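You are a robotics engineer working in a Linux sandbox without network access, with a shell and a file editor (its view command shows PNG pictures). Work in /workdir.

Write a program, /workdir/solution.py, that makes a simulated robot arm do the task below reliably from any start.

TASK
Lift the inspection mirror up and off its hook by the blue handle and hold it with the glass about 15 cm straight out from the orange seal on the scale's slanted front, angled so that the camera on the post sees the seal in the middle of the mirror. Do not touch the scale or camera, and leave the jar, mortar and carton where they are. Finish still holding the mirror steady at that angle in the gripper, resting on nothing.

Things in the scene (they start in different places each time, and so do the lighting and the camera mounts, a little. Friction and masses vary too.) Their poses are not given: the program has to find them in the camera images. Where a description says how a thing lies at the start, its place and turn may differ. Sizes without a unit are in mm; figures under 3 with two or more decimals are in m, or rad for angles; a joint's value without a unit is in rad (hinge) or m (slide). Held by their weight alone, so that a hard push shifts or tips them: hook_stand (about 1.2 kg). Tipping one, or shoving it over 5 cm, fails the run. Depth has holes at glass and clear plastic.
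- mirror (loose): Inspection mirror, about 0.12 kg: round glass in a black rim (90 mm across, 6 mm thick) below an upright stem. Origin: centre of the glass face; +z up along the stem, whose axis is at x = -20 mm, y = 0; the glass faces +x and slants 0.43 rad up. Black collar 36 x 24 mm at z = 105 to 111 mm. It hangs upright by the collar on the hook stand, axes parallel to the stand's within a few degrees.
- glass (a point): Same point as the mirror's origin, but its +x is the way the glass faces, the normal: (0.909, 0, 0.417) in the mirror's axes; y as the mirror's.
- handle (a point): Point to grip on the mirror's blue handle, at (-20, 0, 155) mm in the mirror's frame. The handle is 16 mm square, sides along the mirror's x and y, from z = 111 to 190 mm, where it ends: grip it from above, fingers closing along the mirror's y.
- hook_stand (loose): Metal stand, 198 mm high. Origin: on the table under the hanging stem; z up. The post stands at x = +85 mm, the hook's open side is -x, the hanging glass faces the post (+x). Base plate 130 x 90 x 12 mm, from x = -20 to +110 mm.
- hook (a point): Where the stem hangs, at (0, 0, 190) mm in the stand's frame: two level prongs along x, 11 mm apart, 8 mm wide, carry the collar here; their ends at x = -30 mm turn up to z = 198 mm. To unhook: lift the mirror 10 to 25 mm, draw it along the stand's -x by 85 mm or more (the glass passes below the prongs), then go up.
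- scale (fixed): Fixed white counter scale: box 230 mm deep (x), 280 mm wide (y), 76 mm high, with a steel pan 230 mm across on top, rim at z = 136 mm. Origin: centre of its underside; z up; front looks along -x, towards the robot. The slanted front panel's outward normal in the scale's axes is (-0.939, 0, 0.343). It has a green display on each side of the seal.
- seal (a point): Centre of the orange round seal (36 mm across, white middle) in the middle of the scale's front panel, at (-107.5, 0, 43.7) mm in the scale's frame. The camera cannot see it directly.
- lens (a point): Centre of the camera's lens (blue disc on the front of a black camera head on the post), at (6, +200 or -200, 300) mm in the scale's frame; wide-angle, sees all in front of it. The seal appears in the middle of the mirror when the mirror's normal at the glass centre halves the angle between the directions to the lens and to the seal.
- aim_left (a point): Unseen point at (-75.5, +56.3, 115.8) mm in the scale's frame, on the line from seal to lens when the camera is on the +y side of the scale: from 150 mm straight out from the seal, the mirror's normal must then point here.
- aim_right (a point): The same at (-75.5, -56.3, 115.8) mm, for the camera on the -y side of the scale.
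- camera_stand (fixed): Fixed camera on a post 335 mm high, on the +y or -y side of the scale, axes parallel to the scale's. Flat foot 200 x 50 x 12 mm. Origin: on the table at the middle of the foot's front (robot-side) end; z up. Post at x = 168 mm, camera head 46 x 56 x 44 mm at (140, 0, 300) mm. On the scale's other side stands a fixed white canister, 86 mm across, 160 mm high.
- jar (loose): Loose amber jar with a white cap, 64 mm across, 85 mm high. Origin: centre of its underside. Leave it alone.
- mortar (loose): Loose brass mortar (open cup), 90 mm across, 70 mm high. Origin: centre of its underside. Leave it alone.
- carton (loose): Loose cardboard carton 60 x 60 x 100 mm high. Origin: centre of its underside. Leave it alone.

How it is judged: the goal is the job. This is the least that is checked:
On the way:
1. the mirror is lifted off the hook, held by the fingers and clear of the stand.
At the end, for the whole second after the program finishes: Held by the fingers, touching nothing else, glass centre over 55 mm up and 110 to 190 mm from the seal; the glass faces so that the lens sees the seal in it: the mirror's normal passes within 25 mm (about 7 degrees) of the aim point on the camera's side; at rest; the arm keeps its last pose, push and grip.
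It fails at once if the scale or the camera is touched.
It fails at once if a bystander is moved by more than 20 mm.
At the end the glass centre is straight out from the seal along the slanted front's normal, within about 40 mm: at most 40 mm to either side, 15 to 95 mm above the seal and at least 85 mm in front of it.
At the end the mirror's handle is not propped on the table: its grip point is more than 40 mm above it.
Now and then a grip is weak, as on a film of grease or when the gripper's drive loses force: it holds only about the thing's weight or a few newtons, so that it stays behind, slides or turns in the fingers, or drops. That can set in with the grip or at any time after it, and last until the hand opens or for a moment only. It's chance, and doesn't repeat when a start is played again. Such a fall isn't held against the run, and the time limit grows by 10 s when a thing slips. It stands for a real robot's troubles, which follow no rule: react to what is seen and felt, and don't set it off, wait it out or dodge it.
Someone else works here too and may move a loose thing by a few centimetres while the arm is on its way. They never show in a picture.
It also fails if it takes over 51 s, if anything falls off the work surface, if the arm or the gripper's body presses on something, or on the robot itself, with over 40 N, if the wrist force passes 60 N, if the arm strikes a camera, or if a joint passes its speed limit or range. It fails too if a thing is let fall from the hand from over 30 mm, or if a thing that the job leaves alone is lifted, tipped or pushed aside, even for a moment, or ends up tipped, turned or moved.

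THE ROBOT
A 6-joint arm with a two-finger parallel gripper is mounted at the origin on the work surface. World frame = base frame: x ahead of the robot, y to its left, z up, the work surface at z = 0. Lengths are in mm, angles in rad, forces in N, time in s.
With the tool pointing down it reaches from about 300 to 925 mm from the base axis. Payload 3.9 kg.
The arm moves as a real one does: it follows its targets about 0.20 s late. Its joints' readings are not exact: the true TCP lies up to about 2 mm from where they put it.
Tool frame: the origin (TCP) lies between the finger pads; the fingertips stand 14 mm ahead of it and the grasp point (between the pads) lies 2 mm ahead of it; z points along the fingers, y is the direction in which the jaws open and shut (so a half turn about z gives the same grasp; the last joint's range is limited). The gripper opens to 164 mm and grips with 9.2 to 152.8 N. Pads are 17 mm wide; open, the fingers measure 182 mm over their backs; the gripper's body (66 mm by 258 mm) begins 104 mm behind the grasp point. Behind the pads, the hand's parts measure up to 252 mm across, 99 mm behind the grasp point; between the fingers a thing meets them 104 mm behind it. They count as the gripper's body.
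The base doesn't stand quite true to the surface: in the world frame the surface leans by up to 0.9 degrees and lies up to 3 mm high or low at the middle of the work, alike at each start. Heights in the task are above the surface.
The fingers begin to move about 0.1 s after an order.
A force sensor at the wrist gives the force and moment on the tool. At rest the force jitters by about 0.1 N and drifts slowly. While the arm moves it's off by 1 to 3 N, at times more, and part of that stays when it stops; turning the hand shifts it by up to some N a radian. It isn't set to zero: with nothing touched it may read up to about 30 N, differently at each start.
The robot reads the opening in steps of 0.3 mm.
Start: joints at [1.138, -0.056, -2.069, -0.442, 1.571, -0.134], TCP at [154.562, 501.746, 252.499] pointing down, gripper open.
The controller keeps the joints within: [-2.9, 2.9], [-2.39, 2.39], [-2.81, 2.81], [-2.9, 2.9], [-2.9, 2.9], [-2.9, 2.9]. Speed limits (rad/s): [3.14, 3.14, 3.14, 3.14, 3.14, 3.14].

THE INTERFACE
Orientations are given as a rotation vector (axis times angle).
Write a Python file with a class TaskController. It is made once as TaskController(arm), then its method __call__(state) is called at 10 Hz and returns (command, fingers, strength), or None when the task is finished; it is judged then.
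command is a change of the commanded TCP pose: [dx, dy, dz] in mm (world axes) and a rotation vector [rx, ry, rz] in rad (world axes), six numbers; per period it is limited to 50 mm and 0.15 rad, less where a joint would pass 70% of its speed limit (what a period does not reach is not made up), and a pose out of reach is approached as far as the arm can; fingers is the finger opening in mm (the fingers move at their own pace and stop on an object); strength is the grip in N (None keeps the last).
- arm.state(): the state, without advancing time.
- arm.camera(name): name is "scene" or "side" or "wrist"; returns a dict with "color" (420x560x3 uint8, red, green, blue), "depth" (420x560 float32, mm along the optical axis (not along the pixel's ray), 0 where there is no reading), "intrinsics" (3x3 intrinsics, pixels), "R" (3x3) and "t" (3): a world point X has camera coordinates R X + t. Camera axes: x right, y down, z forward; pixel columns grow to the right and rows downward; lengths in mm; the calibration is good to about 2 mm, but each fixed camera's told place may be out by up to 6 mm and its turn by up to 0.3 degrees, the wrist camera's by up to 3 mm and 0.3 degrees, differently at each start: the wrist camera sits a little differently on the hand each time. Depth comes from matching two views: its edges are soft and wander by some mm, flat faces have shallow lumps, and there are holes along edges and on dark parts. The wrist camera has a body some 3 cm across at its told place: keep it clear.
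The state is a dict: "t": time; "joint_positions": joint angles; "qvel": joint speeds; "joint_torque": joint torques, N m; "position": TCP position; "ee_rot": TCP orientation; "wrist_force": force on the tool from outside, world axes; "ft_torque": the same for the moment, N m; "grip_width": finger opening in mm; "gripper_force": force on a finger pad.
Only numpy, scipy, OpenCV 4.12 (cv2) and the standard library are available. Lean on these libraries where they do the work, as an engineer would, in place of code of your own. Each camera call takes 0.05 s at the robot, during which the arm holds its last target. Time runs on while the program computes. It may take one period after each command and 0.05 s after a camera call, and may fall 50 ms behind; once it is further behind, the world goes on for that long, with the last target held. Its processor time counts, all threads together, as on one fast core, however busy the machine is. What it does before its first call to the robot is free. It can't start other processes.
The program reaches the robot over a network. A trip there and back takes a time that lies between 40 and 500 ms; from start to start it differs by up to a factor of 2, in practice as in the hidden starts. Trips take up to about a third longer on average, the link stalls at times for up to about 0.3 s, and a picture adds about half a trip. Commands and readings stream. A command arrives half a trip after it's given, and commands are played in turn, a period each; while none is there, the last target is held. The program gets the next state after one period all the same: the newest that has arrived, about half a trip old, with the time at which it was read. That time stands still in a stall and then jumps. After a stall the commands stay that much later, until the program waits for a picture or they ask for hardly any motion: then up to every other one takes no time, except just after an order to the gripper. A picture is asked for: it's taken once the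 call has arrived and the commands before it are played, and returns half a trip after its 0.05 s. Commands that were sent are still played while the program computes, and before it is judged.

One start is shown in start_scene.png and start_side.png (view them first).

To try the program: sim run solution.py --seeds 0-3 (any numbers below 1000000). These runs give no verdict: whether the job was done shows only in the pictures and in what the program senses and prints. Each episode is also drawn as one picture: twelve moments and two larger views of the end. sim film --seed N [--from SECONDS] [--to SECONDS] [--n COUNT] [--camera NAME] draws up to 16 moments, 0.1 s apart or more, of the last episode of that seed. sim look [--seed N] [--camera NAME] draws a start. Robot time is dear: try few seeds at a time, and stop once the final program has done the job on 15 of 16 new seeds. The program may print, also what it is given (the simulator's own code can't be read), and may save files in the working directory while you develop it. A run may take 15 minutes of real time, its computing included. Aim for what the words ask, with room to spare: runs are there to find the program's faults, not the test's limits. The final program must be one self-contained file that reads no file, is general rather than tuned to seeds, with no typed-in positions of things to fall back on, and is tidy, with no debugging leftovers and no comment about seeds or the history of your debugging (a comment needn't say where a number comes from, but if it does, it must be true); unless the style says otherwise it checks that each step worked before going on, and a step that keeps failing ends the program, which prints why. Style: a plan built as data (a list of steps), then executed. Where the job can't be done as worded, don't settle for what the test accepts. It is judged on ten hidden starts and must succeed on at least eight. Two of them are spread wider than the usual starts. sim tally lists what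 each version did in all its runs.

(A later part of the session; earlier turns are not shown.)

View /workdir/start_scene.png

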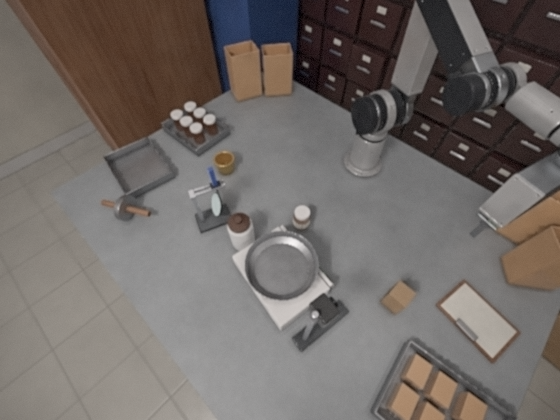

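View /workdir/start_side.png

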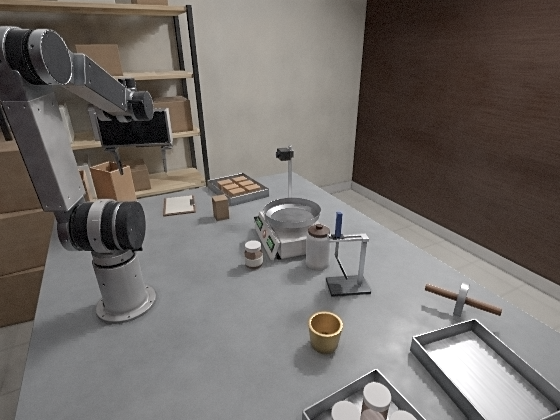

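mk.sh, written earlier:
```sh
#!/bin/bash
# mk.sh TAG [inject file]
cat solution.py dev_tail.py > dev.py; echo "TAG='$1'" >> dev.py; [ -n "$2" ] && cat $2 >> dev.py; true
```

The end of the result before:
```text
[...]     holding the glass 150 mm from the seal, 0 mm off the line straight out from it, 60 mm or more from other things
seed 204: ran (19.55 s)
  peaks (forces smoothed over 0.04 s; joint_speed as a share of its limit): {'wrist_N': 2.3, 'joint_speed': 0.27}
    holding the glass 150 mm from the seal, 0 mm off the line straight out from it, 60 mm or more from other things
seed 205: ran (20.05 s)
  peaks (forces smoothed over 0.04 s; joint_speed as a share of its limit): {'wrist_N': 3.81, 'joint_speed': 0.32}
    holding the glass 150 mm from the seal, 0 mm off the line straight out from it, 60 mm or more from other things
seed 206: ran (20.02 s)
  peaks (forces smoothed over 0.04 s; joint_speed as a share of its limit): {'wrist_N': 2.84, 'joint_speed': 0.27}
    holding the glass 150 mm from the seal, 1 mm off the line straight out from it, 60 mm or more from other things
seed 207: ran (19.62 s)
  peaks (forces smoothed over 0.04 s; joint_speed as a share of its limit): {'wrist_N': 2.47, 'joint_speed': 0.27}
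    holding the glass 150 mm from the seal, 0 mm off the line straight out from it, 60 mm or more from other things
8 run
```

```bash
cd /workdir; sed -n 365,640p solution.py
```

```bash
cd /workdir; sed -n 640,905p solution.py
```

```text
    normal = fit_plane(panel)[1]
    yaw = np.arctan(normal[1] / normal[0])
    scale = rough @ turn("z", yaw) @ shift(*-SEAL)
    if abs(yaw) > 0.07 or abs(scale[2, 3]) > 10 or norm(scale[:2, 3] - pan[:2]) > 45:
        raise Trouble("unseen", "the scale's pan, panel and seal do not agree")
    scale[2, 3] = 0
    return surface @ scale


def find_camera_side(points):
    """+1 or -1, from points in the scale's frame: only the camera's side has anything this high."""
    left, right = (np.sum(box_distance(points, (30, side * LENS[1], 285), (50, 50, 50)) < 0) for side in (1, -1))
    if max(left, right) < 20 + 3 * min(left, right):
        raise Trouble("unseen", "cannot tell on which side of the scale the camera stands")
    return 1 if left > right else -1


def fit_mirror(points, eye, guesses, free=range(6)):
    """The mirror's pose that explains the points best, and which of them lie on it.

    The best of the guesses is refined in the free ones of the points' x, y, z and the turns about them.
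    """
    sample = points[::len(points) // 200 + 1]
    pose = min(guesses, key=lambda guess: np.minimum(mirror_distance(guess, sample, eye), 12).sum())
    free = list(free)

    def moved(values):
        motion = np.zeros(6)
        motion[free] = values
        pivot = apply(pose, COLLAR)
        return twist(pivot + motion[:3], motion[3:] / 100) @ shift(*-pivot) @ pose

    for reach, softness in ((15, 3.0), (4, 1.0)):
        near = points[mirror_distance(pose, points, eye) < reach]
        near = near[::len(near) // 500 + 1]
        if len(near) > 20:
            fit = least_squares(lambda v: np.r_[mirror_distance(moved(v), near, eye), 0.2 * v],
                                np.zeros(len(free)), loss="cauchy", f_scale=softness, x_scale=5.0,
                                ftol=1e-3, max_nfev=15)
            pose = moved(fit.x)
    return pose, mirror_distance(pose, points, eye) < 2


def count_on_disc(mirror, points):
    return np.sum(apply(inv(mirror), points)[:, 2] < DISC_RADIUS)


def centre_on_outline(mirror, view):
    """Move an upright mirror sideways onto its handle's blue outline, which is sharper than the depth."""
    eye = view.eye(mirror)
    rays = view.rays[view.blue()] @ (inv(mirror) @ view.pose)[:3, :3].T
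    across = unit(np.cross(HANDLE - eye, (0, 0, 1)))
    offsets = eye + rays * ((HANDLE[2] - eye[2]) / rays[:, 2:]) - HANDLE
    offsets = offsets[(np.abs(offsets @ across) < 18) & (norm(offsets, axis=1) < 45)]
    return mirror @ shift(*across * np.mean(offsets @ across)) if len(offsets) > 50 else mirror


def fit_prongs(points, stand):
    """The stand's pose, moved sideways and turned so that its x axis runs midway between the prongs."""
    for _ in range(3):
        local = apply(inv(stand), points)
        local = local[(np.abs(local[:, 2] - HOOK_HEIGHT) < 5) & (np.abs(local[:, 1]) < 30)]
        middles = []
        for x in range(-24, 96, 6):
            y = local[np.abs(local[:, 0] - x) < 3, 1]
            low, high = np.percentile(y, (5, 95)) if len(y) > 8 else (0, 0)
            if 20 < high - low < 34:
                middles.append((x, (low + high) / 2))
        if len(middles) < 6:
            raise Trouble("unseen", "the hook's prongs are not in view")
        slope, offset = np.polyfit(*np.array(middles).T, 1)
        stand = stand @ shift(y=offset) @ turn("z", np.arctan(slope))
    return stand


def fit_empty_hook(view, stand, mirror):
    """The stand's pose, from its last known pose and a wrist picture of its prongs beside the held mirror."""
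    points = view.points(stand)
    points = points[np.all(np.abs(points - (25, 0, HOOK_HEIGHT + 3)) < (105, 65, 7), axis=1)]
    points = points[distance_to(mirror_solids(inv(stand) @ mirror), points) > 10]
    if len(points) < 100:
        raise Trouble("unseen", "the hook's prongs are not in view")
    found = fit_prongs(points, shift(y=np.percentile(points[:, 1], (10, 90)).mean()))
    x, y, _ = apply(inv(found), points).T
    return stand @ found @ shift(x=np.percentile(x[(np.abs(y) > 6) & (np.abs(y) < 13)], 0.5) - PRONG_END)


def fit_hanging_mirror(view, surface):
    """The poses of the hanging mirror and of its stand, from a wrist picture taken from above."""
    blue = view.points(surface, view.blue() & view.solid)
    top = densest(blue[np.abs(blue[:, 2] - HANGING[2, 3] - HANDLE_END[2]) < 9], 14)
    if len(top) < 25:
        raise Trouble("missed", "no handle stands up from the hook")
    foot = np.r_[top[:, :2].mean(axis=0), 0]
    points = view.points(surface)
    points = thin_out(points[(points[:, 2] > 25) & (norm(points[:, :2] - foot[:2], axis=1) < 110)], 1.5)
    prongs = points[(np.abs(points[:, 2] - HOOK_HEIGHT) < 5) & (norm(points[:, :2] - foot[:2], axis=1) > 40)]
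    if len(prongs) < 50:
        raise Trouble("missed", "the hook's prongs are not in view")
    stand = frame(foot, np.median(prongs, axis=0) - foot, (0, 0, 1))
    off_prongs = points[np.abs(points[:, 2] - HOOK_HEIGHT + 10) > 14]
    mirror, on = fit_mirror(off_prongs, view.eye(surface), [stand @ HANGING], free=(0, 1, 2, 5))
    if count_on_disc(mirror, off_prongs[on]) < 100:
        raise Trouble("missed", "the mirror does not hang upright under its handle")
    mirror = inv(surface) @ centre_on_outline(surface @ mirror, view)
    stand[:3, 3] = apply(mirror, COLLAR) - (0, 0, HOOK_HEIGHT)
    return surface @ mirror, surface @ fit_prongs(points, stand)


def fit_lying_mirror(view, surface):
    """The pose of a mirror that lies on the table, from a wrist picture."""
    blue = view.points(surface, view.blue() & view.solid)
    blue = densest(blue[(blue[:, 2] > 4) & (blue[:, 2] < 240)], 60)
    if len(blue) < 100:
        raise Trouble("unseen", "the handle is not in view")
    centre, eye = blue.mean(axis=0), view.eye(surface)
    axis = np.linalg.eigh(np.cov(blue.T))[1][:, 2]
    middle = centre + axis * np.percentile((blue - centre) @ axis, (2, 98)).mean() + 7 * unit(centre - eye)
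    points = view.points(surface)
    points = thin_out(points[(points[:, 2] > 4) & (norm(points - middle, axis=1) < 210)], 2)
    fits = []
    for way in (1, -1):
        along = frame(middle, (0, 0, 1), way * axis)
        around = np.all(np.abs(apply(inv(along), points) + (0, 0, 78)) < (60, 60, 128), axis=1)
        guesses = [along @ turn("y", pitch) @ turn("z", roll) @ shift(*-MIRROR_CENTRES[0])
                   for pitch, roll in product((-0.06, 0, 0.06), np.arange(24) * np.pi / 12)]
        mirror, on = fit_mirror(points[around], eye, guesses)
        fits.append((count_on_disc(mirror, points[around][on]), mirror))
    on_disc, mirror = max(fits, key=lambda fit: fit[0])
    if on_disc < 400 or np.median(mirror_distance(mirror, blue, eye)) > 2.5:
        raise Trouble("unseen", "cannot make out how the mirror lies")
    return surface @ mirror


def fit_held_mirror(view, surface, expected):
    """The mirror's pose in the tool's frame, or None. Between flat pads it can only slide and swing."""
    points, eye = view.points(view.tool), view.eye(view.tool)
    points = thin_out(points[(np.abs(points[:, 1]) < 48) & (norm(points, axis=1) < 250) & (points[:, 2] > -60)], 1.5)
    points = points[distance_to(finger_solids(np.eye(4), HANDLE_WIDTH), points) > 2]
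    points = points[apply(inv(surface) @ view.tool, points)[:, 2] > 4]
    pose, on = fit_mirror(points, eye, [expected], free=(0, 2, 4))
    if on.sum() < 0.8 * len(points) and (count_on_disc(pose, points[on]) < 800 or has_moved(expected, pose)):
        guesses = [turn("y", swing) @ expected @ shift(z=-slide)
                   for swing, slide in product(np.linspace(-1.0, 1.0, 29), range(-10, 50, 10))]
        pose, on = max((pose, on), fit_mirror(points, eye, guesses, free=(0, 2, 4)), key=lambda fit: fit[1].sum())
    between_pads = box_distance(apply(inv(pose), (0, 0, -5)), MIRROR_CENTRES[0], MIRROR_HALVES[0]) < 22
    return pose if on.sum() > 150 and between_pads else None


def has_moved(before, after, tolerance=3.5):
    slide, swing = difference(before, after, HANDLE)
    return max(slide, 90 * swing) > tolerance


# ---------------------------------------------------------------- moving and sensing

class Robot:
    """Motion and picture primitives. Those that take time are generators that yield one command a period."""

    def __init__(self, arm):
        self.arm = arm
        self.state = None
        self.target = None          # the commanded tool pose
        self.opening = WIDE         # the commanded finger opening
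        self.holding = False
        self.mount = None           # the wrist camera in the tool's frame, as told
        self.mount_error = np.eye(4)

    def update(self, state):
        self.state = state
        if self.target is None:
            self.target = self.tool()

    def tool(self):
        return twist(self.state["position"], self.state["ee_rot"])

    def look(self, name="wrist"):
        view = View(self.arm.camera(name))
        if name == "wrist":
            if self.mount is None:
                self.calibrate(view)
            view.tool = view.pose @ inv(self.mount)
            view.pose = view.tool @ self.mount_error @ self.mount
        return view

    def calibrate(self, view):
        """With the arm at rest and open, correct the wrist camera's place by where it sees the pads."""
        self.mount = inv(self.tool()) @ view.pose
        x, y, z = view.points(self.tool(), view.depth > 0).T
        half = self.state["grip_width"] / 2
        fingers = (np.abs(x) < 20) & (np.abs(y) < half + 28) & (z > -35) & (z < 3)
        pads = [y[fingers & (np.abs(x) < 5) & (side * y > half - 10)] for side in (1, -1)]
        if min(map(len, pads)) > 50:
            middle = (np.median(pads[0]) + np.median(pads[1])) / 2
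            edge = np.median(x[fingers & (np.abs(y - middle) > half + 3)])
            self.mount_error = shift(*np.clip((PAD_EDGE - edge, -middle), -4.5, 4.5))

    def command(self, pose):
        motion = np.r_[pose[:3, 3] - self.target[:3, 3], rotvec_between(self.target, pose)]
        self.target = pose
        yield motion
        if self.holding and self.state["grip_width"] < HANDLE_WIDTH / 2:
            self.holding = False
            raise Trouble("lost", "the handle has left the fingers")

    def weak(self):
        """Whether the pads press much less than they were ordered to."""
        return self.state["gripper_force"] < 0.8 * GRIP

    def wait(self, seconds):
        for _ in range(round(seconds / PERIOD)):
            yield from self.command(self.target)

    def settle(self):
        for _ in range(25):
            yield from self.command(self.target)
            distance, angle = difference(self.tool(), self.target)
            if distance < 1.5 and angle < 0.01 and np.abs(self.state["qvel"]).max() < 0.02:
                return
        self.target = self.tool()
        raise Trouble("stuck", f"the arm stays {distance:.0f} mm from its target")

    def follow(self, path, speed, acceleration, force_limit=25.0):
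        """Run along path(0..1) with a smooth start and stop. Back up if the hand meets resistance."""
        poses = [path(share) for share in np.linspace(0, 1, 9)]
        joints = [joints_for(pose) for pose in poses]
        if any(q is None for q in joints):
            raise Trouble("stuck", "the way is out of the arm's reach")
        length, angle = 8 * np.max([difference(a, b) for a, b in zip(poses, poses[1:])], axis=0)
        sweep = 8 * np.abs(np.diff(joints, axis=0)).max()
        length = max(length, 250 * angle)
        duration = max(np.pi / 2 * max(length / speed, angle / 1.2, sweep * PERIOD / JOINT_STEP),
                       np.pi * np.sqrt(length / (2 * acceleration)))
        count = max(2, int(np.ceil(duration / PERIOD)))
        unloaded, passed = self.state["wrist_force"], [self.target]
        for step in range(1, count + 1):
            passed.append(path((1 - np.cos(np.pi * step / count)) / 2))
            yield from self.command(passed[-1])
            if norm(self.state["wrist_force"] - unloaded) > force_limit:
                for pose in passed[-2:-9:-1]:
                    yield from self.command(pose)
                raise Trouble("blocked", "the hand meets resistance")

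    def line(self, goal, speed=250.0, acceleration=700.0, **guard):
        start = self.target
        yield from self.follow(lambda share: blend(start, goal, share), speed, acceleration, **guard)

    def swing(self, goal, speed=430.0, acceleration=900.0):
        """Move straight in joint space."""
        start, end = joints_for(self.target), joints_for(goal)
        if start is None or end is None:
            raise Trouble("stuck", "the place is out of the arm's reach")
        yield from self.follow(lambda share: link_frames(start + share * (end - start))[3], speed, acceleration)

    def fingers(self, opening):
        """Order an opening and wait until the fingers have reached it or have stopped on something."""
        self.opening, self.holding = opening, False
        readings = {self.state["t"]: self.state["grip_width"]}      # by time, as a stalled link repeats them
        for _ in range(30):
            yield from self.wait(PERIOD)
            readings[self.state["t"]] = self.state["grip_width"]
            widths = list(readings.values())
            stopped = len(widths) > 3 and np.ptp(widths[-3:]) < 0.4 and abs(widths[-1] - widths[0]) > 3
            if stopped or abs(widths[-1] - opening) < 2:
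                return


# ---------------------------------------------------------------- the steps

class Job:
    """What is known about the scene, and the steps of the plan."""

    TRAVEL_HEIGHT = 375.0       # the fingertips pass over the camera's post
    MARGIN = 15.0               # wanted gap to obstacles
    ROLLS = (0, 0.3, -0.3, 0.6, -0.6)       # about the glass's normal, which leaves the aim as it is
```

```text

    def __init__(self, robot):
        self.robot = robot
        self.surface = None
        self.pan = None             # rough places in the surface's frame
        self.handle = None
        self.scale = None
        self.side = None            # the camera's side of the scale
        self.stand = None
        self.mirror = None          # where the mirror was last seen
        self.held = None            # the mirror in the tool's frame
        self.gripped_at = None      # the tool's pose when the fingers last closed
        self.slips = 0              # since the fingers last closed
        self.has_slipped = False    # ever
        self.seen = None            # points from the fixed cameras, in the surface's frame
        self.around_scale = None    # points from the wrist picture of the scale
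        self.view = None            # the last wrist picture of the mirror
        self.looks = Counter()

    # ---- knowledge

    def read_fixed_cameras(self):
        """Refresh the points of the whole scene; return the blue ones."""
        seen, blue = [], []
        for name in ("scene", "side"):
            view = self.robot.look(name)
            surface = fit_surface(view)
            if self.surface is None:
                self.surface = surface
            points = in_reach(view.points(surface))
            seen.append(points[(points[:, 2] > 18) & (points[:, 2] < 345)])
            blue.append(in_reach(view.points(surface, view.blue())))
        seen = thin_out(np.concatenate(seen), 6)
        own = arm_solids(self.robot.state["joint_positions"])
        own += finger_solids(self.robot.tool(), self.robot.state["grip_width"])
        if self.robot.holding:
            own += mirror_solids(self.robot.tool() @ self.held)
        self.seen = seen[distance_to(own, apply(self.surface, seen)) > 30]
        return np.concatenate(blue)

    def low_points(self, view):
        """What a wrist picture shows of the things that stand on the table."""
        points = view.points(self.surface)[::2]
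        return apply(self.surface, thin_out(points[(points[:, 2] > 10) & (points[:, 2] < 180)], 4))

    def obstacles(self, mirror, close_view=None, with_stand=True):
        """Everything seen or known to be there, except the mirror at the given pose.

        The wrist camera's points are the more exact: they replace the fixed cameras' points near them.
        """
        rough = apply(self.surface, self.seen)
        rough = rough[distance_to(mirror_solids(mirror), rough) > 28]
        exact = self.around_scale[is_near(self.around_scale, rough, 18)]
        if close_view is not None:
            close = self.low_points(close_view)
            exact = np.r_[exact, close[distance_to(mirror_solids(mirror), close) > 13]]
        points = np.r_[exact, rough[~is_near(rough, exact, 24)]]
        known = [apply(self.scale, box_points(*box) * (1, self.side, 1)) for box in CAMERA_BOXES]
        known.append(box_points((0, 0, 170), (85, 85, 170), spacing=30))
        if self.stand is not None:
            local = apply(inv(self.stand), points)
            points = points[box_distance(local, (35, 0, 140), (75, 45, 150)) > 12]
            known += [apply(self.stand, box_points(*box)) for box in STAND_BOXES if with_stand]
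        return Obstacles(np.concatenate([points] + known))

    def gap_at(self, tool, obstacles, held=None):
        """The robot's and the held mirror's distance from the obstacles; very negative out of reach."""
        q = joints_for(tool)
        if q is None:
            return -np.inf
        solids = arm_solids(q)
        carried = finger_solids(tool, HANDLE_WIDTH) + mirror_solids(tool @ held) if held is not None else []
        return min(obstacles.gap(solids[:4] + carried), height_of(solids + carried, self.surface))

    def first_clear(self, options, gap_of, least, what):
        """The first option with the wanted margin, or else the one with the most room."""
        best, most = None, least
        for option in options:
            gap = gap_of(option)
            if gap >= self.MARGIN:
                return option
            if gap > most:
                best, most = option, gap
        if best is None:
            raise Trouble("stuck", f"there is no room {what}")
        return best

    def looking_down(self, place, back, height, tilt=0.0):
        """A tool pose drawn back towards the base from a place on the surface, with the camera outward."""
        radius = np.clip(np.hypot(place[0], place[1]) - back, 340 + 100 * tilt, 800)
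        return (self.surface @ turn("z", np.arctan2(place[1], place[0])) @ shift(radius, 0, height)
                @ turn("y", -tilt) @ turn("x", np.pi))

    def next_viewpoint(self, name):
        """A sideways offset that differs each time a look is repeated."""
        self.looks[name] += 1
        return shift(y=(0, 40, -40)[(self.looks[name] - 1) % 3])

    def raised(self, tool, height):
        """The tool pose moved straight up to at least a height."""
        return shift(z=max(0, height - apply(inv(self.surface), tool[:3, 3])[2])) @ tool

    def aiming_pose(self, centre=GLASS_PLACE, roll=0.0):
        """The mirror's pose whose normal halves the angle between the seal and the lens."""
        normal = unit(unit(SEAL - centre) + unit(LENS * (1, self.side, 1) - centre))
        upright = (0, 0, 1) - normal[2] * normal
        return self.scale @ frame(centre, normal, upright) @ turn("x", roll) @ inv(GLASS)

    def check_hold(self, tolerance=3.5):
        """Measure the mirror in the hand; return whether it has slipped since it was last measured."""
        self.view = self.robot.look()
        held = fit_held_mirror(self.view, self.surface, self.held)
        if held is None:
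            raise Trouble("unseen", "the mirror is not seen in the fingers")
        slipped = has_moved(self.held, held, tolerance)
        if slipped:
            self.slips, self.has_slipped = self.slips + 1, True
            slide, swing = difference(self.held, held, HANDLE)
            print(f"the mirror has moved {slide:.0f} mm and {np.degrees(swing):.0f} degrees in the fingers")
        self.held, self.mirror = held, self.view.tool @ held
        return slipped

    def collar_place(self):
        """Where the mirror's collar is, from its seat on the hook, in the stand's axes."""
        return apply(inv(self.stand) @ self.mirror, COLLAR) - (0, 0, HOOK_HEIGHT)

    def time_left(self):
        return TIME_LIMIT + TIME_FOR_SLIP * self.has_slipped - self.robot.state["t"]

    # ---- finding

    def survey(self):
        """Find the pan and the handle roughly in the fixed cameras."""
        self.robot.look()
        blue = self.read_fixed_cameras()
        self.pan = find_pan(self.seen)
        handle = densest(blue[(blue[:, 2] > HOOK_HEIGHT) & (blue[:, 2] < 272)], 30)
        if len(handle) < 10:
            raise Trouble("unseen", "the blue handle is not in view")
        self.handle = np.median(handle, axis=0)
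        yield from self.robot.line(self.raised(self.robot.target, self.TRAVEL_HEIGHT), 350, 1200)

    def measure_scale(self):
        viewpoint = self.looking_down(self.pan, 270, self.TRAVEL_HEIGHT - 15, tilt=0.45)
        yield from self.robot.swing(viewpoint @ self.next_viewpoint("scale"))
        yield from self.robot.settle()
        view = self.robot.look()
        self.surface = fit_surface(view)
        self.scale = fit_scale(view, self.surface, self.pan)
        self.around_scale = self.low_points(view)
        self.side = find_camera_side(apply(inv(self.scale) @ self.surface, self.seen))

    def measure_hook(self):
        self.robot.opening = WIDE
        yield from self.robot.swing(self.looking_down(self.handle, 45, self.TRAVEL_HEIGHT))
        yield from self.robot.settle()
        self.mirror, self.stand = fit_hanging_mirror(self.robot.look(), self.surface)

    # ---- taking the mirror off the hook

    def hook_grasp(self, height):
        """The tool on the hanging mirror's handle, square to the stand."""
        upright = frame(apply(self.mirror, (STEM_X, 0, height)), self.stand[:3, 0], self.stand[:3, 2])
        return upright @ shift(-STEM_X, 0, -height) @ grasp_pose(height)

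    def reach_for_handle(self):
        """Stop just above the handle, follow it if it has been moved, then go down around it."""
        robot = self.robot
        robot.opening = OPEN
        for _ in range(4):
            yield from robot.line(self.hook_grasp(HANDLE_END[2] + 32))
            yield from robot.settle()
            self.mirror, self.stand = fit_hanging_mirror(robot.look(), self.surface)
            distance, angle = difference(robot.target, self.hook_grasp(HANDLE_END[2] + 32))
            if distance < 6 and angle < 0.06:
                break
        else:
            raise Trouble("missed", "the handle does not stay under the fingers")
        obstacles = self.obstacles(self.mirror, with_stand=False)
        grasps = [self.hook_grasp(HANDLE[2] + higher) for higher in (0, 8, 15)]
        grasp = self.first_clear(grasps, lambda tool: self.gap_at(tool, obstacles), 4, "for the hand at the hook")
        yield from robot.line(grasp, 200, force_limit=12)
        yield from robot.settle()
        if difference(self.mirror, fit_hanging_mirror(robot.look(), self.surface)[0], HANDLE)[0] > 4:
            raise Trouble("missed", "the mirror has been moved")

    def grip_handle(self):
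        robot = self.robot
        yield from robot.fingers(0.0)
        if abs(robot.state["grip_width"] - HANDLE_WIDTH) > 4:
            raise Trouble("missed", f"the fingers closed to {robot.state['grip_width']:.0f} mm, not on the handle")
        self.held = fit_held_mirror(robot.look(), self.surface, squared(inv(robot.target) @ self.mirror))
        if self.held is None:
            raise Trouble("missed", "the mirror is not seen in the fingers")
        robot.holding, self.slips, self.gripped_at = True, 0, robot.target

    def off_hook(self, drawn, lifted):
        """The tool's pose, drawn back and lifted from where it gripped the hanging mirror."""
        return shift(*self.stand[:3, :3] @ (-drawn, 0, lifted)) @ self.gripped_at

    def lift_off_hook(self):
        yield from self.robot.line(self.off_hook(0, LIFT), 50, 150, force_limit=10)
        yield from self.robot.settle()
        if self.check_hold() or self.collar_place()[2] < LIFT - 6:
            raise Trouble("loose over hook", f"the mirror rose {self.collar_place()[2]:.0f} mm of {LIFT:.0f}")
        if self.robot.weak() and self.time_left() > 20:
            raise Trouble("loose over hook", "the grip is weak")

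    def draw_off_hook(self):
        """Draw the mirror straight back, or in a step upwards if something stands in its way."""
        robot = self.robot
        obstacles = self.obstacles(self.mirror, self.view, with_stand=False)
        way = [(DRAW, LIFT)]
        if min(obstacles.gap(mirror_solids(self.off_hook(x, LIFT) @ self.held)) for x in (MOUTH, DRAW)) < 10:
            way = [(MOUTH, LIFT), (MOUTH, LIFT + 50), (DRAW, LIFT + 50)]
        for drawn, lifted in way:
            yield from robot.line(self.off_hook(drawn, lifted), 110, 300, force_limit=10)
        yield from robot.settle()
        slipped = self.check_hold()
        if self.collar_place()[0] > PRONG_END:
            raise Trouble("loose over hook", "the mirror has caught on the hook")
        if (slipped or robot.weak()) and self.time_left() > 24:
            raise Trouble("loose", "the grip does not hold")

    # ---- showing the seal

    def way_across(self, goal, obstacles, heights=(345, 385, 425, 480, 300, 260)):
        """Poses above the tool and above the goal, at the first height at which the way between is clear."""
        def gap_of(ends):
            start, end = map(joints_for, ends)
            if start is None or end is None:
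                return -np.inf
            return min(self.gap_at(link_frames(start + share * (end - start))[3], obstacles, self.held)
                       for share in np.linspace(0, 1, 12)) - self.MARGIN

        ways = [(self.raised(self.robot.target, height), self.raised(goal, height)) for height in heights]
        return self.first_clear(ways, gap_of, 5 - self.MARGIN, "to carry the mirror")

    def gap_at_aim(self, aim, obstacles, held):
        """The arm's least gap at the aiming pose and on the way down to it."""
        return min(self.gap_at(shift(z=up) @ aim @ inv(held), obstacles) for up in (0, 50))

    def seal_is_hidden(self, centre, obstacles):
        """Whether something stands between the seal and a glass at this place."""
        sight = self.scale @ frame(SEAL, (0, 0, 1), centre - SEAL)
        length = norm(centre - SEAL) - 35
        return obstacles.gap([Solid(sight, (15, 0, 35 + length / 2), (15, 0, length / 2))]) < 6

    def choose_aim(self, obstacles):
        """The aiming pose straight out from the seal, or as little aside as a thing standing there demands."""
        def room_at(centre):
            aim = self.aiming_pose(centre)
            gap = min(obstacles.gap(mirror_solids(shift(z=up) @ aim)) for up in (0, 30))
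            return min(gap, self.MARGIN) * 0.6 if self.seal_is_hidden(centre, obstacles) else gap

        offsets = product((0, 12, -12, 24, -24, 36), (0, 11, -11, 22, -22, 32, -32), (0, 12, 24, 34))
        centres = [GLASS_PLACE + offset for offset in sorted(offsets, key=norm)]
        centre = self.first_clear([c for c in centres if 120 < norm(c - SEAL) < 180], room_at, 3,
                                  "for the mirror in front of the seal")
        return self.first_clear([self.aiming_pose(centre, roll) for roll in self.ROLLS],
                                lambda aim: self.gap_at_aim(aim, obstacles, self.held), 5, "for the arm at the scale")

    def carry_to_scale(self):
        robot = self.robot
        self.read_fixed_cameras()
        obstacles = self.obstacles(self.mirror)
```

```bash
cd /workdir; sim run solution.py --seeds 5000-5007 > last.log; grep -v -e ' s  [a-z]' -e 'printed' -e drawn last.log; sim tally | tail -8; python3 - <<'E'
import cv2,glob,numpy as np,os
ims=[]
for s in list(range(200,208))+list(range(5000,5008)):
    f=max(glob.glob(f'pics/film_*_{s}.png'),key=os.path.getmtime);im=cv2.imread(f)
    a=cv2.resize(im[675:1000,:600],(300,163));b=cv2.resize(im[740:1090,780:1130],(163,163))
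    ims.append(np.hstack([a,b]));cv2.putText(ims[-1],str(s),(5,155),0,.5,(0,255,255),1)
cv2.imwrite('m.png',np.vstack([np.hstack(ims[i:i+4]) for i in range(0,16,4)]))
E
```

View /workdir/m.png

```text
seed 5000: ran (22.4 s)
  peaks (forces smoothed over 0.04 s; joint_speed as a share of its limit): {'wrist_N': 4.38, 'joint_speed': 0.28}
    holding the glass 150 mm from the seal, 0 mm off the line straight out from it, 60 mm or more from other things
seed 5001: ran (22.22 s)
  peaks (forces smoothed over 0.04 s; joint_speed as a share of its limit): {'wrist_N': 2.9, 'joint_speed': 0.26}
    holding the glass 150 mm from the seal, 0 mm off the line straight out from it, 60 mm or more from other things
seed 5002: ran (22.74 s)
  peaks (forces smoothed over 0.04 s; joint_speed as a share of its limit): {'wrist_N': 2.68, 'joint_speed': 0.29}
    holding the glass 150 mm from the seal, 0 mm off the line straight out from it, 60 mm or more from other things
seed 5003: ran (19.94 s)
  peaks (forces smoothed over 0.04 s; joint_speed as a share of its limit): {'wrist_N': 2.38, 'joint_speed': 0.3}
    holding the glass 150 mm from the seal, 1 mm off the line straight out from it, 60 mm or more from other things
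seed 5004: ran (21.18 s)
  peaks (forces smoothed over 0.04 s; joint_speed as a share of its limit): {'wrist_N': 2.17, 'joint_speed': 0.26}
    holding the glass 150 mm from the seal, 0 mm off the line straight out from it, 60 mm or more from other things
seed 5005: ran (23.07 s)
  peaks (forces smoothed over 0.04 s; joint_speed as a share of its limit): {'wrist_N': 2.32, 'joint_speed': 0.31}
    holding the glass 150 mm from the seal, 0 mm off the line straight out from it, 43 mm or more from other things
seed 5006: ran (27.97 s)
  peaks (forces smoothed over 0.04 s; joint_speed as a share of its limit): {'wrist_N': 2.6, 'joint_speed': 0.26}
    the mirror has moved 19 mm and 2 degrees in the fingers
    could not lift the mirror: the mirror rose 0 mm of 20
    holding the glass 150 mm from the seal, 0 mm off the line straight out from it, 60 mm or more from other things
seed 5007: ran (29.84 s)
  peaks (forces smoothed over 0.04 s; joint_speed as a share of its limit): {'wrist_N': 2.62, 'joint_speed': 0.29}
    could not lift the mirror: the grip is weak
    holding the glass 150 mm from the seal, 0 mm off the line straight out from it, 60 mm or more from other things
8 run
version 7, dev.py: 3 runs, on seeds 13-15; peak wrist force 2 N, highest fall 100 mm, largest shift of a thing to be left alone 1 mm
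version 8, dev.py: 2 runs, on seeds 16-17; peak wrist force 3 N, highest fall 247 mm, largest shift of a thing to be left alone 0 mm
version 9, dev.py: 3 runs, on seeds 13-15; peak wrist force 5 N, highest fall 110 mm, largest shift of a thing to be left alone 0 mm
version 10, dev.py: 1 runs, on seeds 18; peak wrist force 4 N, highest fall 0 mm, largest shift of a thing to be left alone 0 mm
version 11, dev.py: 1 runs, on seeds 19; peak wrist force 4 N, highest fall 0 mm, largest shift of a thing to be left alone 0 mm
version 12, solution.py: 8 runs, on seeds 100-107; peak wrist force 4 N, highest fall 0 mm, largest shift of a thing to be left alone 0 mm
version 13, dev.py: 1 runs, on seeds 102; peak wrist force 3 N, highest fall 0 mm, largest shift of a thing to be left alone 0 mm
version 14, solution.py as it stands: 16 runs, on seeds 200-207,5000-5007; peak wrist force 4 N, highest fall 0 mm, largest shift of a thing to be left alone 0 mm
```

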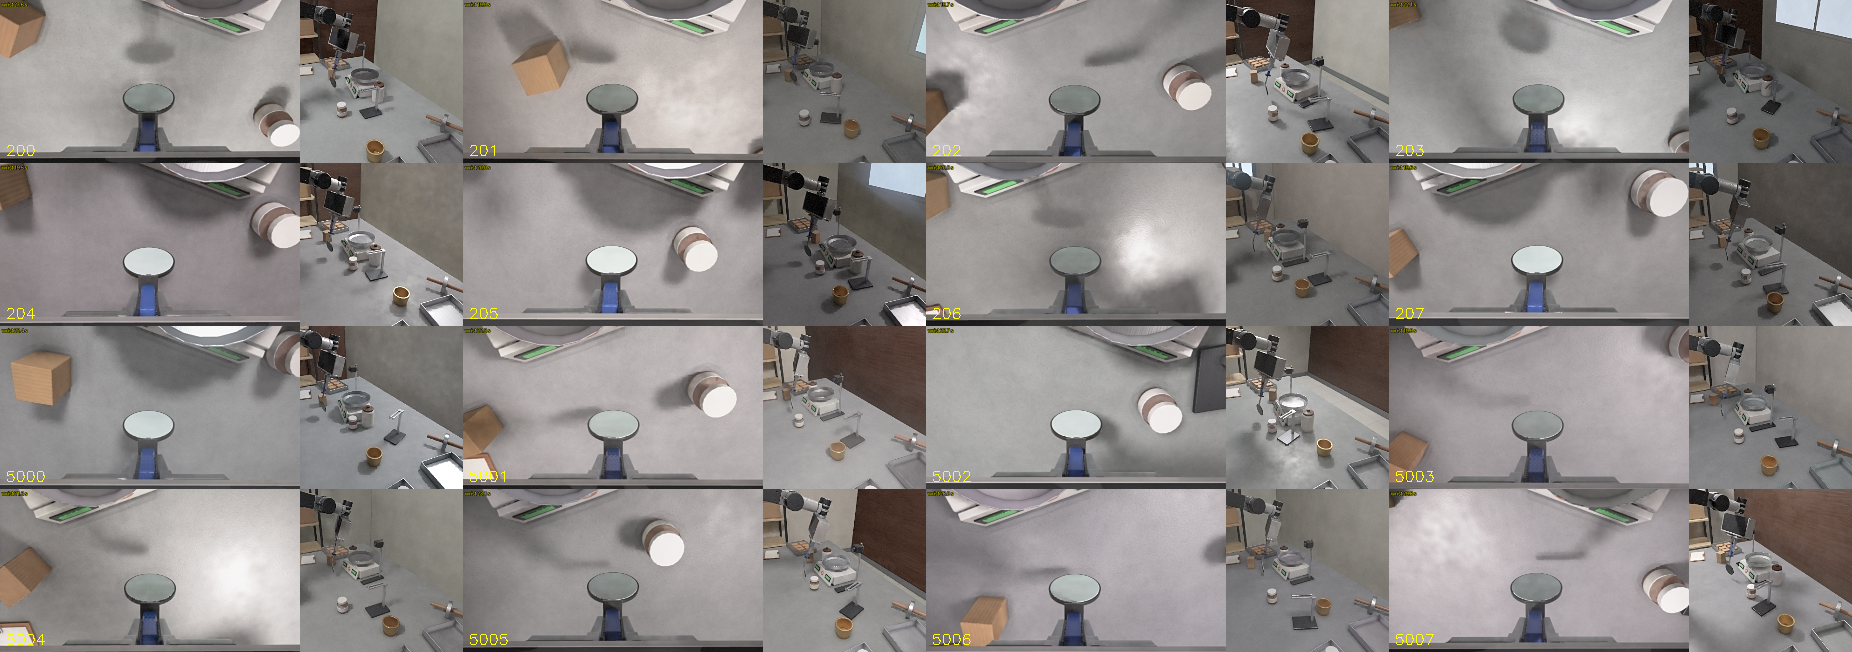

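```bash
cd /workdir; sim tally; mkdir -p dev; mv t*.py cap*.py inj*.py dev.py dev_tail.py mk.sh kin.py show.py util.py verify.py *.log m.png n.png data dev/ ; ls
```

```text
versions 1-2: 7 runs
version 3, dev.py: 3 runs, on seeds 0-2; peak wrist force 3 N, highest fall 0 mm, largest shift of a thing to be left alone 0 mm
version 4, dev.py: 8 runs, on seeds 1-8; peak wrist force 4 N, highest fall 0 mm, largest shift of a thing to be left alone 0 mm
version 5, dev.py: 2 runs, on seeds 9-10; peak wrist force 4 N, highest fall 0 mm, largest shift of a thing to be left alone 0 mm
version 6, dev.py: 2 runs, on seeds 11-12; peak wrist force 4 N, highest fall 214 mm, largest shift of a thing to be left alone 0 mm
version 7, dev.py: 3 runs, on seeds 13-15; peak wrist force 2 N, highest fall 100 mm, largest shift of a thing to be left alone 1 mm
version 8, dev.py: 2 runs, on seeds 16-17; peak wrist force 3 N, highest fall 247 mm, largest shift of a thing to be left alone 0 mm
version 9, dev.py: 3 runs, on seeds 13-15; peak wrist force 5 N, highest fall 110 mm, largest shift of a thing to be left alone 0 mm
version 10, dev.py: 1 runs, on seeds 18; peak wrist force 4 N, highest fall 0 mm, largest shift of a thing to be left alone 0 mm
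version 11, dev.py: 1 runs, on seeds 19; peak wrist force 4 N, highest fall 0 mm, largest shift of a thing to be left alone 0 mm
version 12, solution.py: 8 runs, on seeds 100-107; peak wrist force 4 N, highest fall 0 mm, largest shift of a thing to be left alone 0 mm
version 13, dev.py: 1 runs, on seeds 102; peak wrist force 3 N, highest fall 0 mm, largest shift of a thing to be left alone 0 mm
version 14, solution.py as it stands: 16 runs, on seeds 200-207,5000-5007; peak wrist force 4 N, highest fall 0 mm, largest shift of a thing to be left alone 0 mm
dev
pics
solution.py
start_scene.png
start_side.png
```

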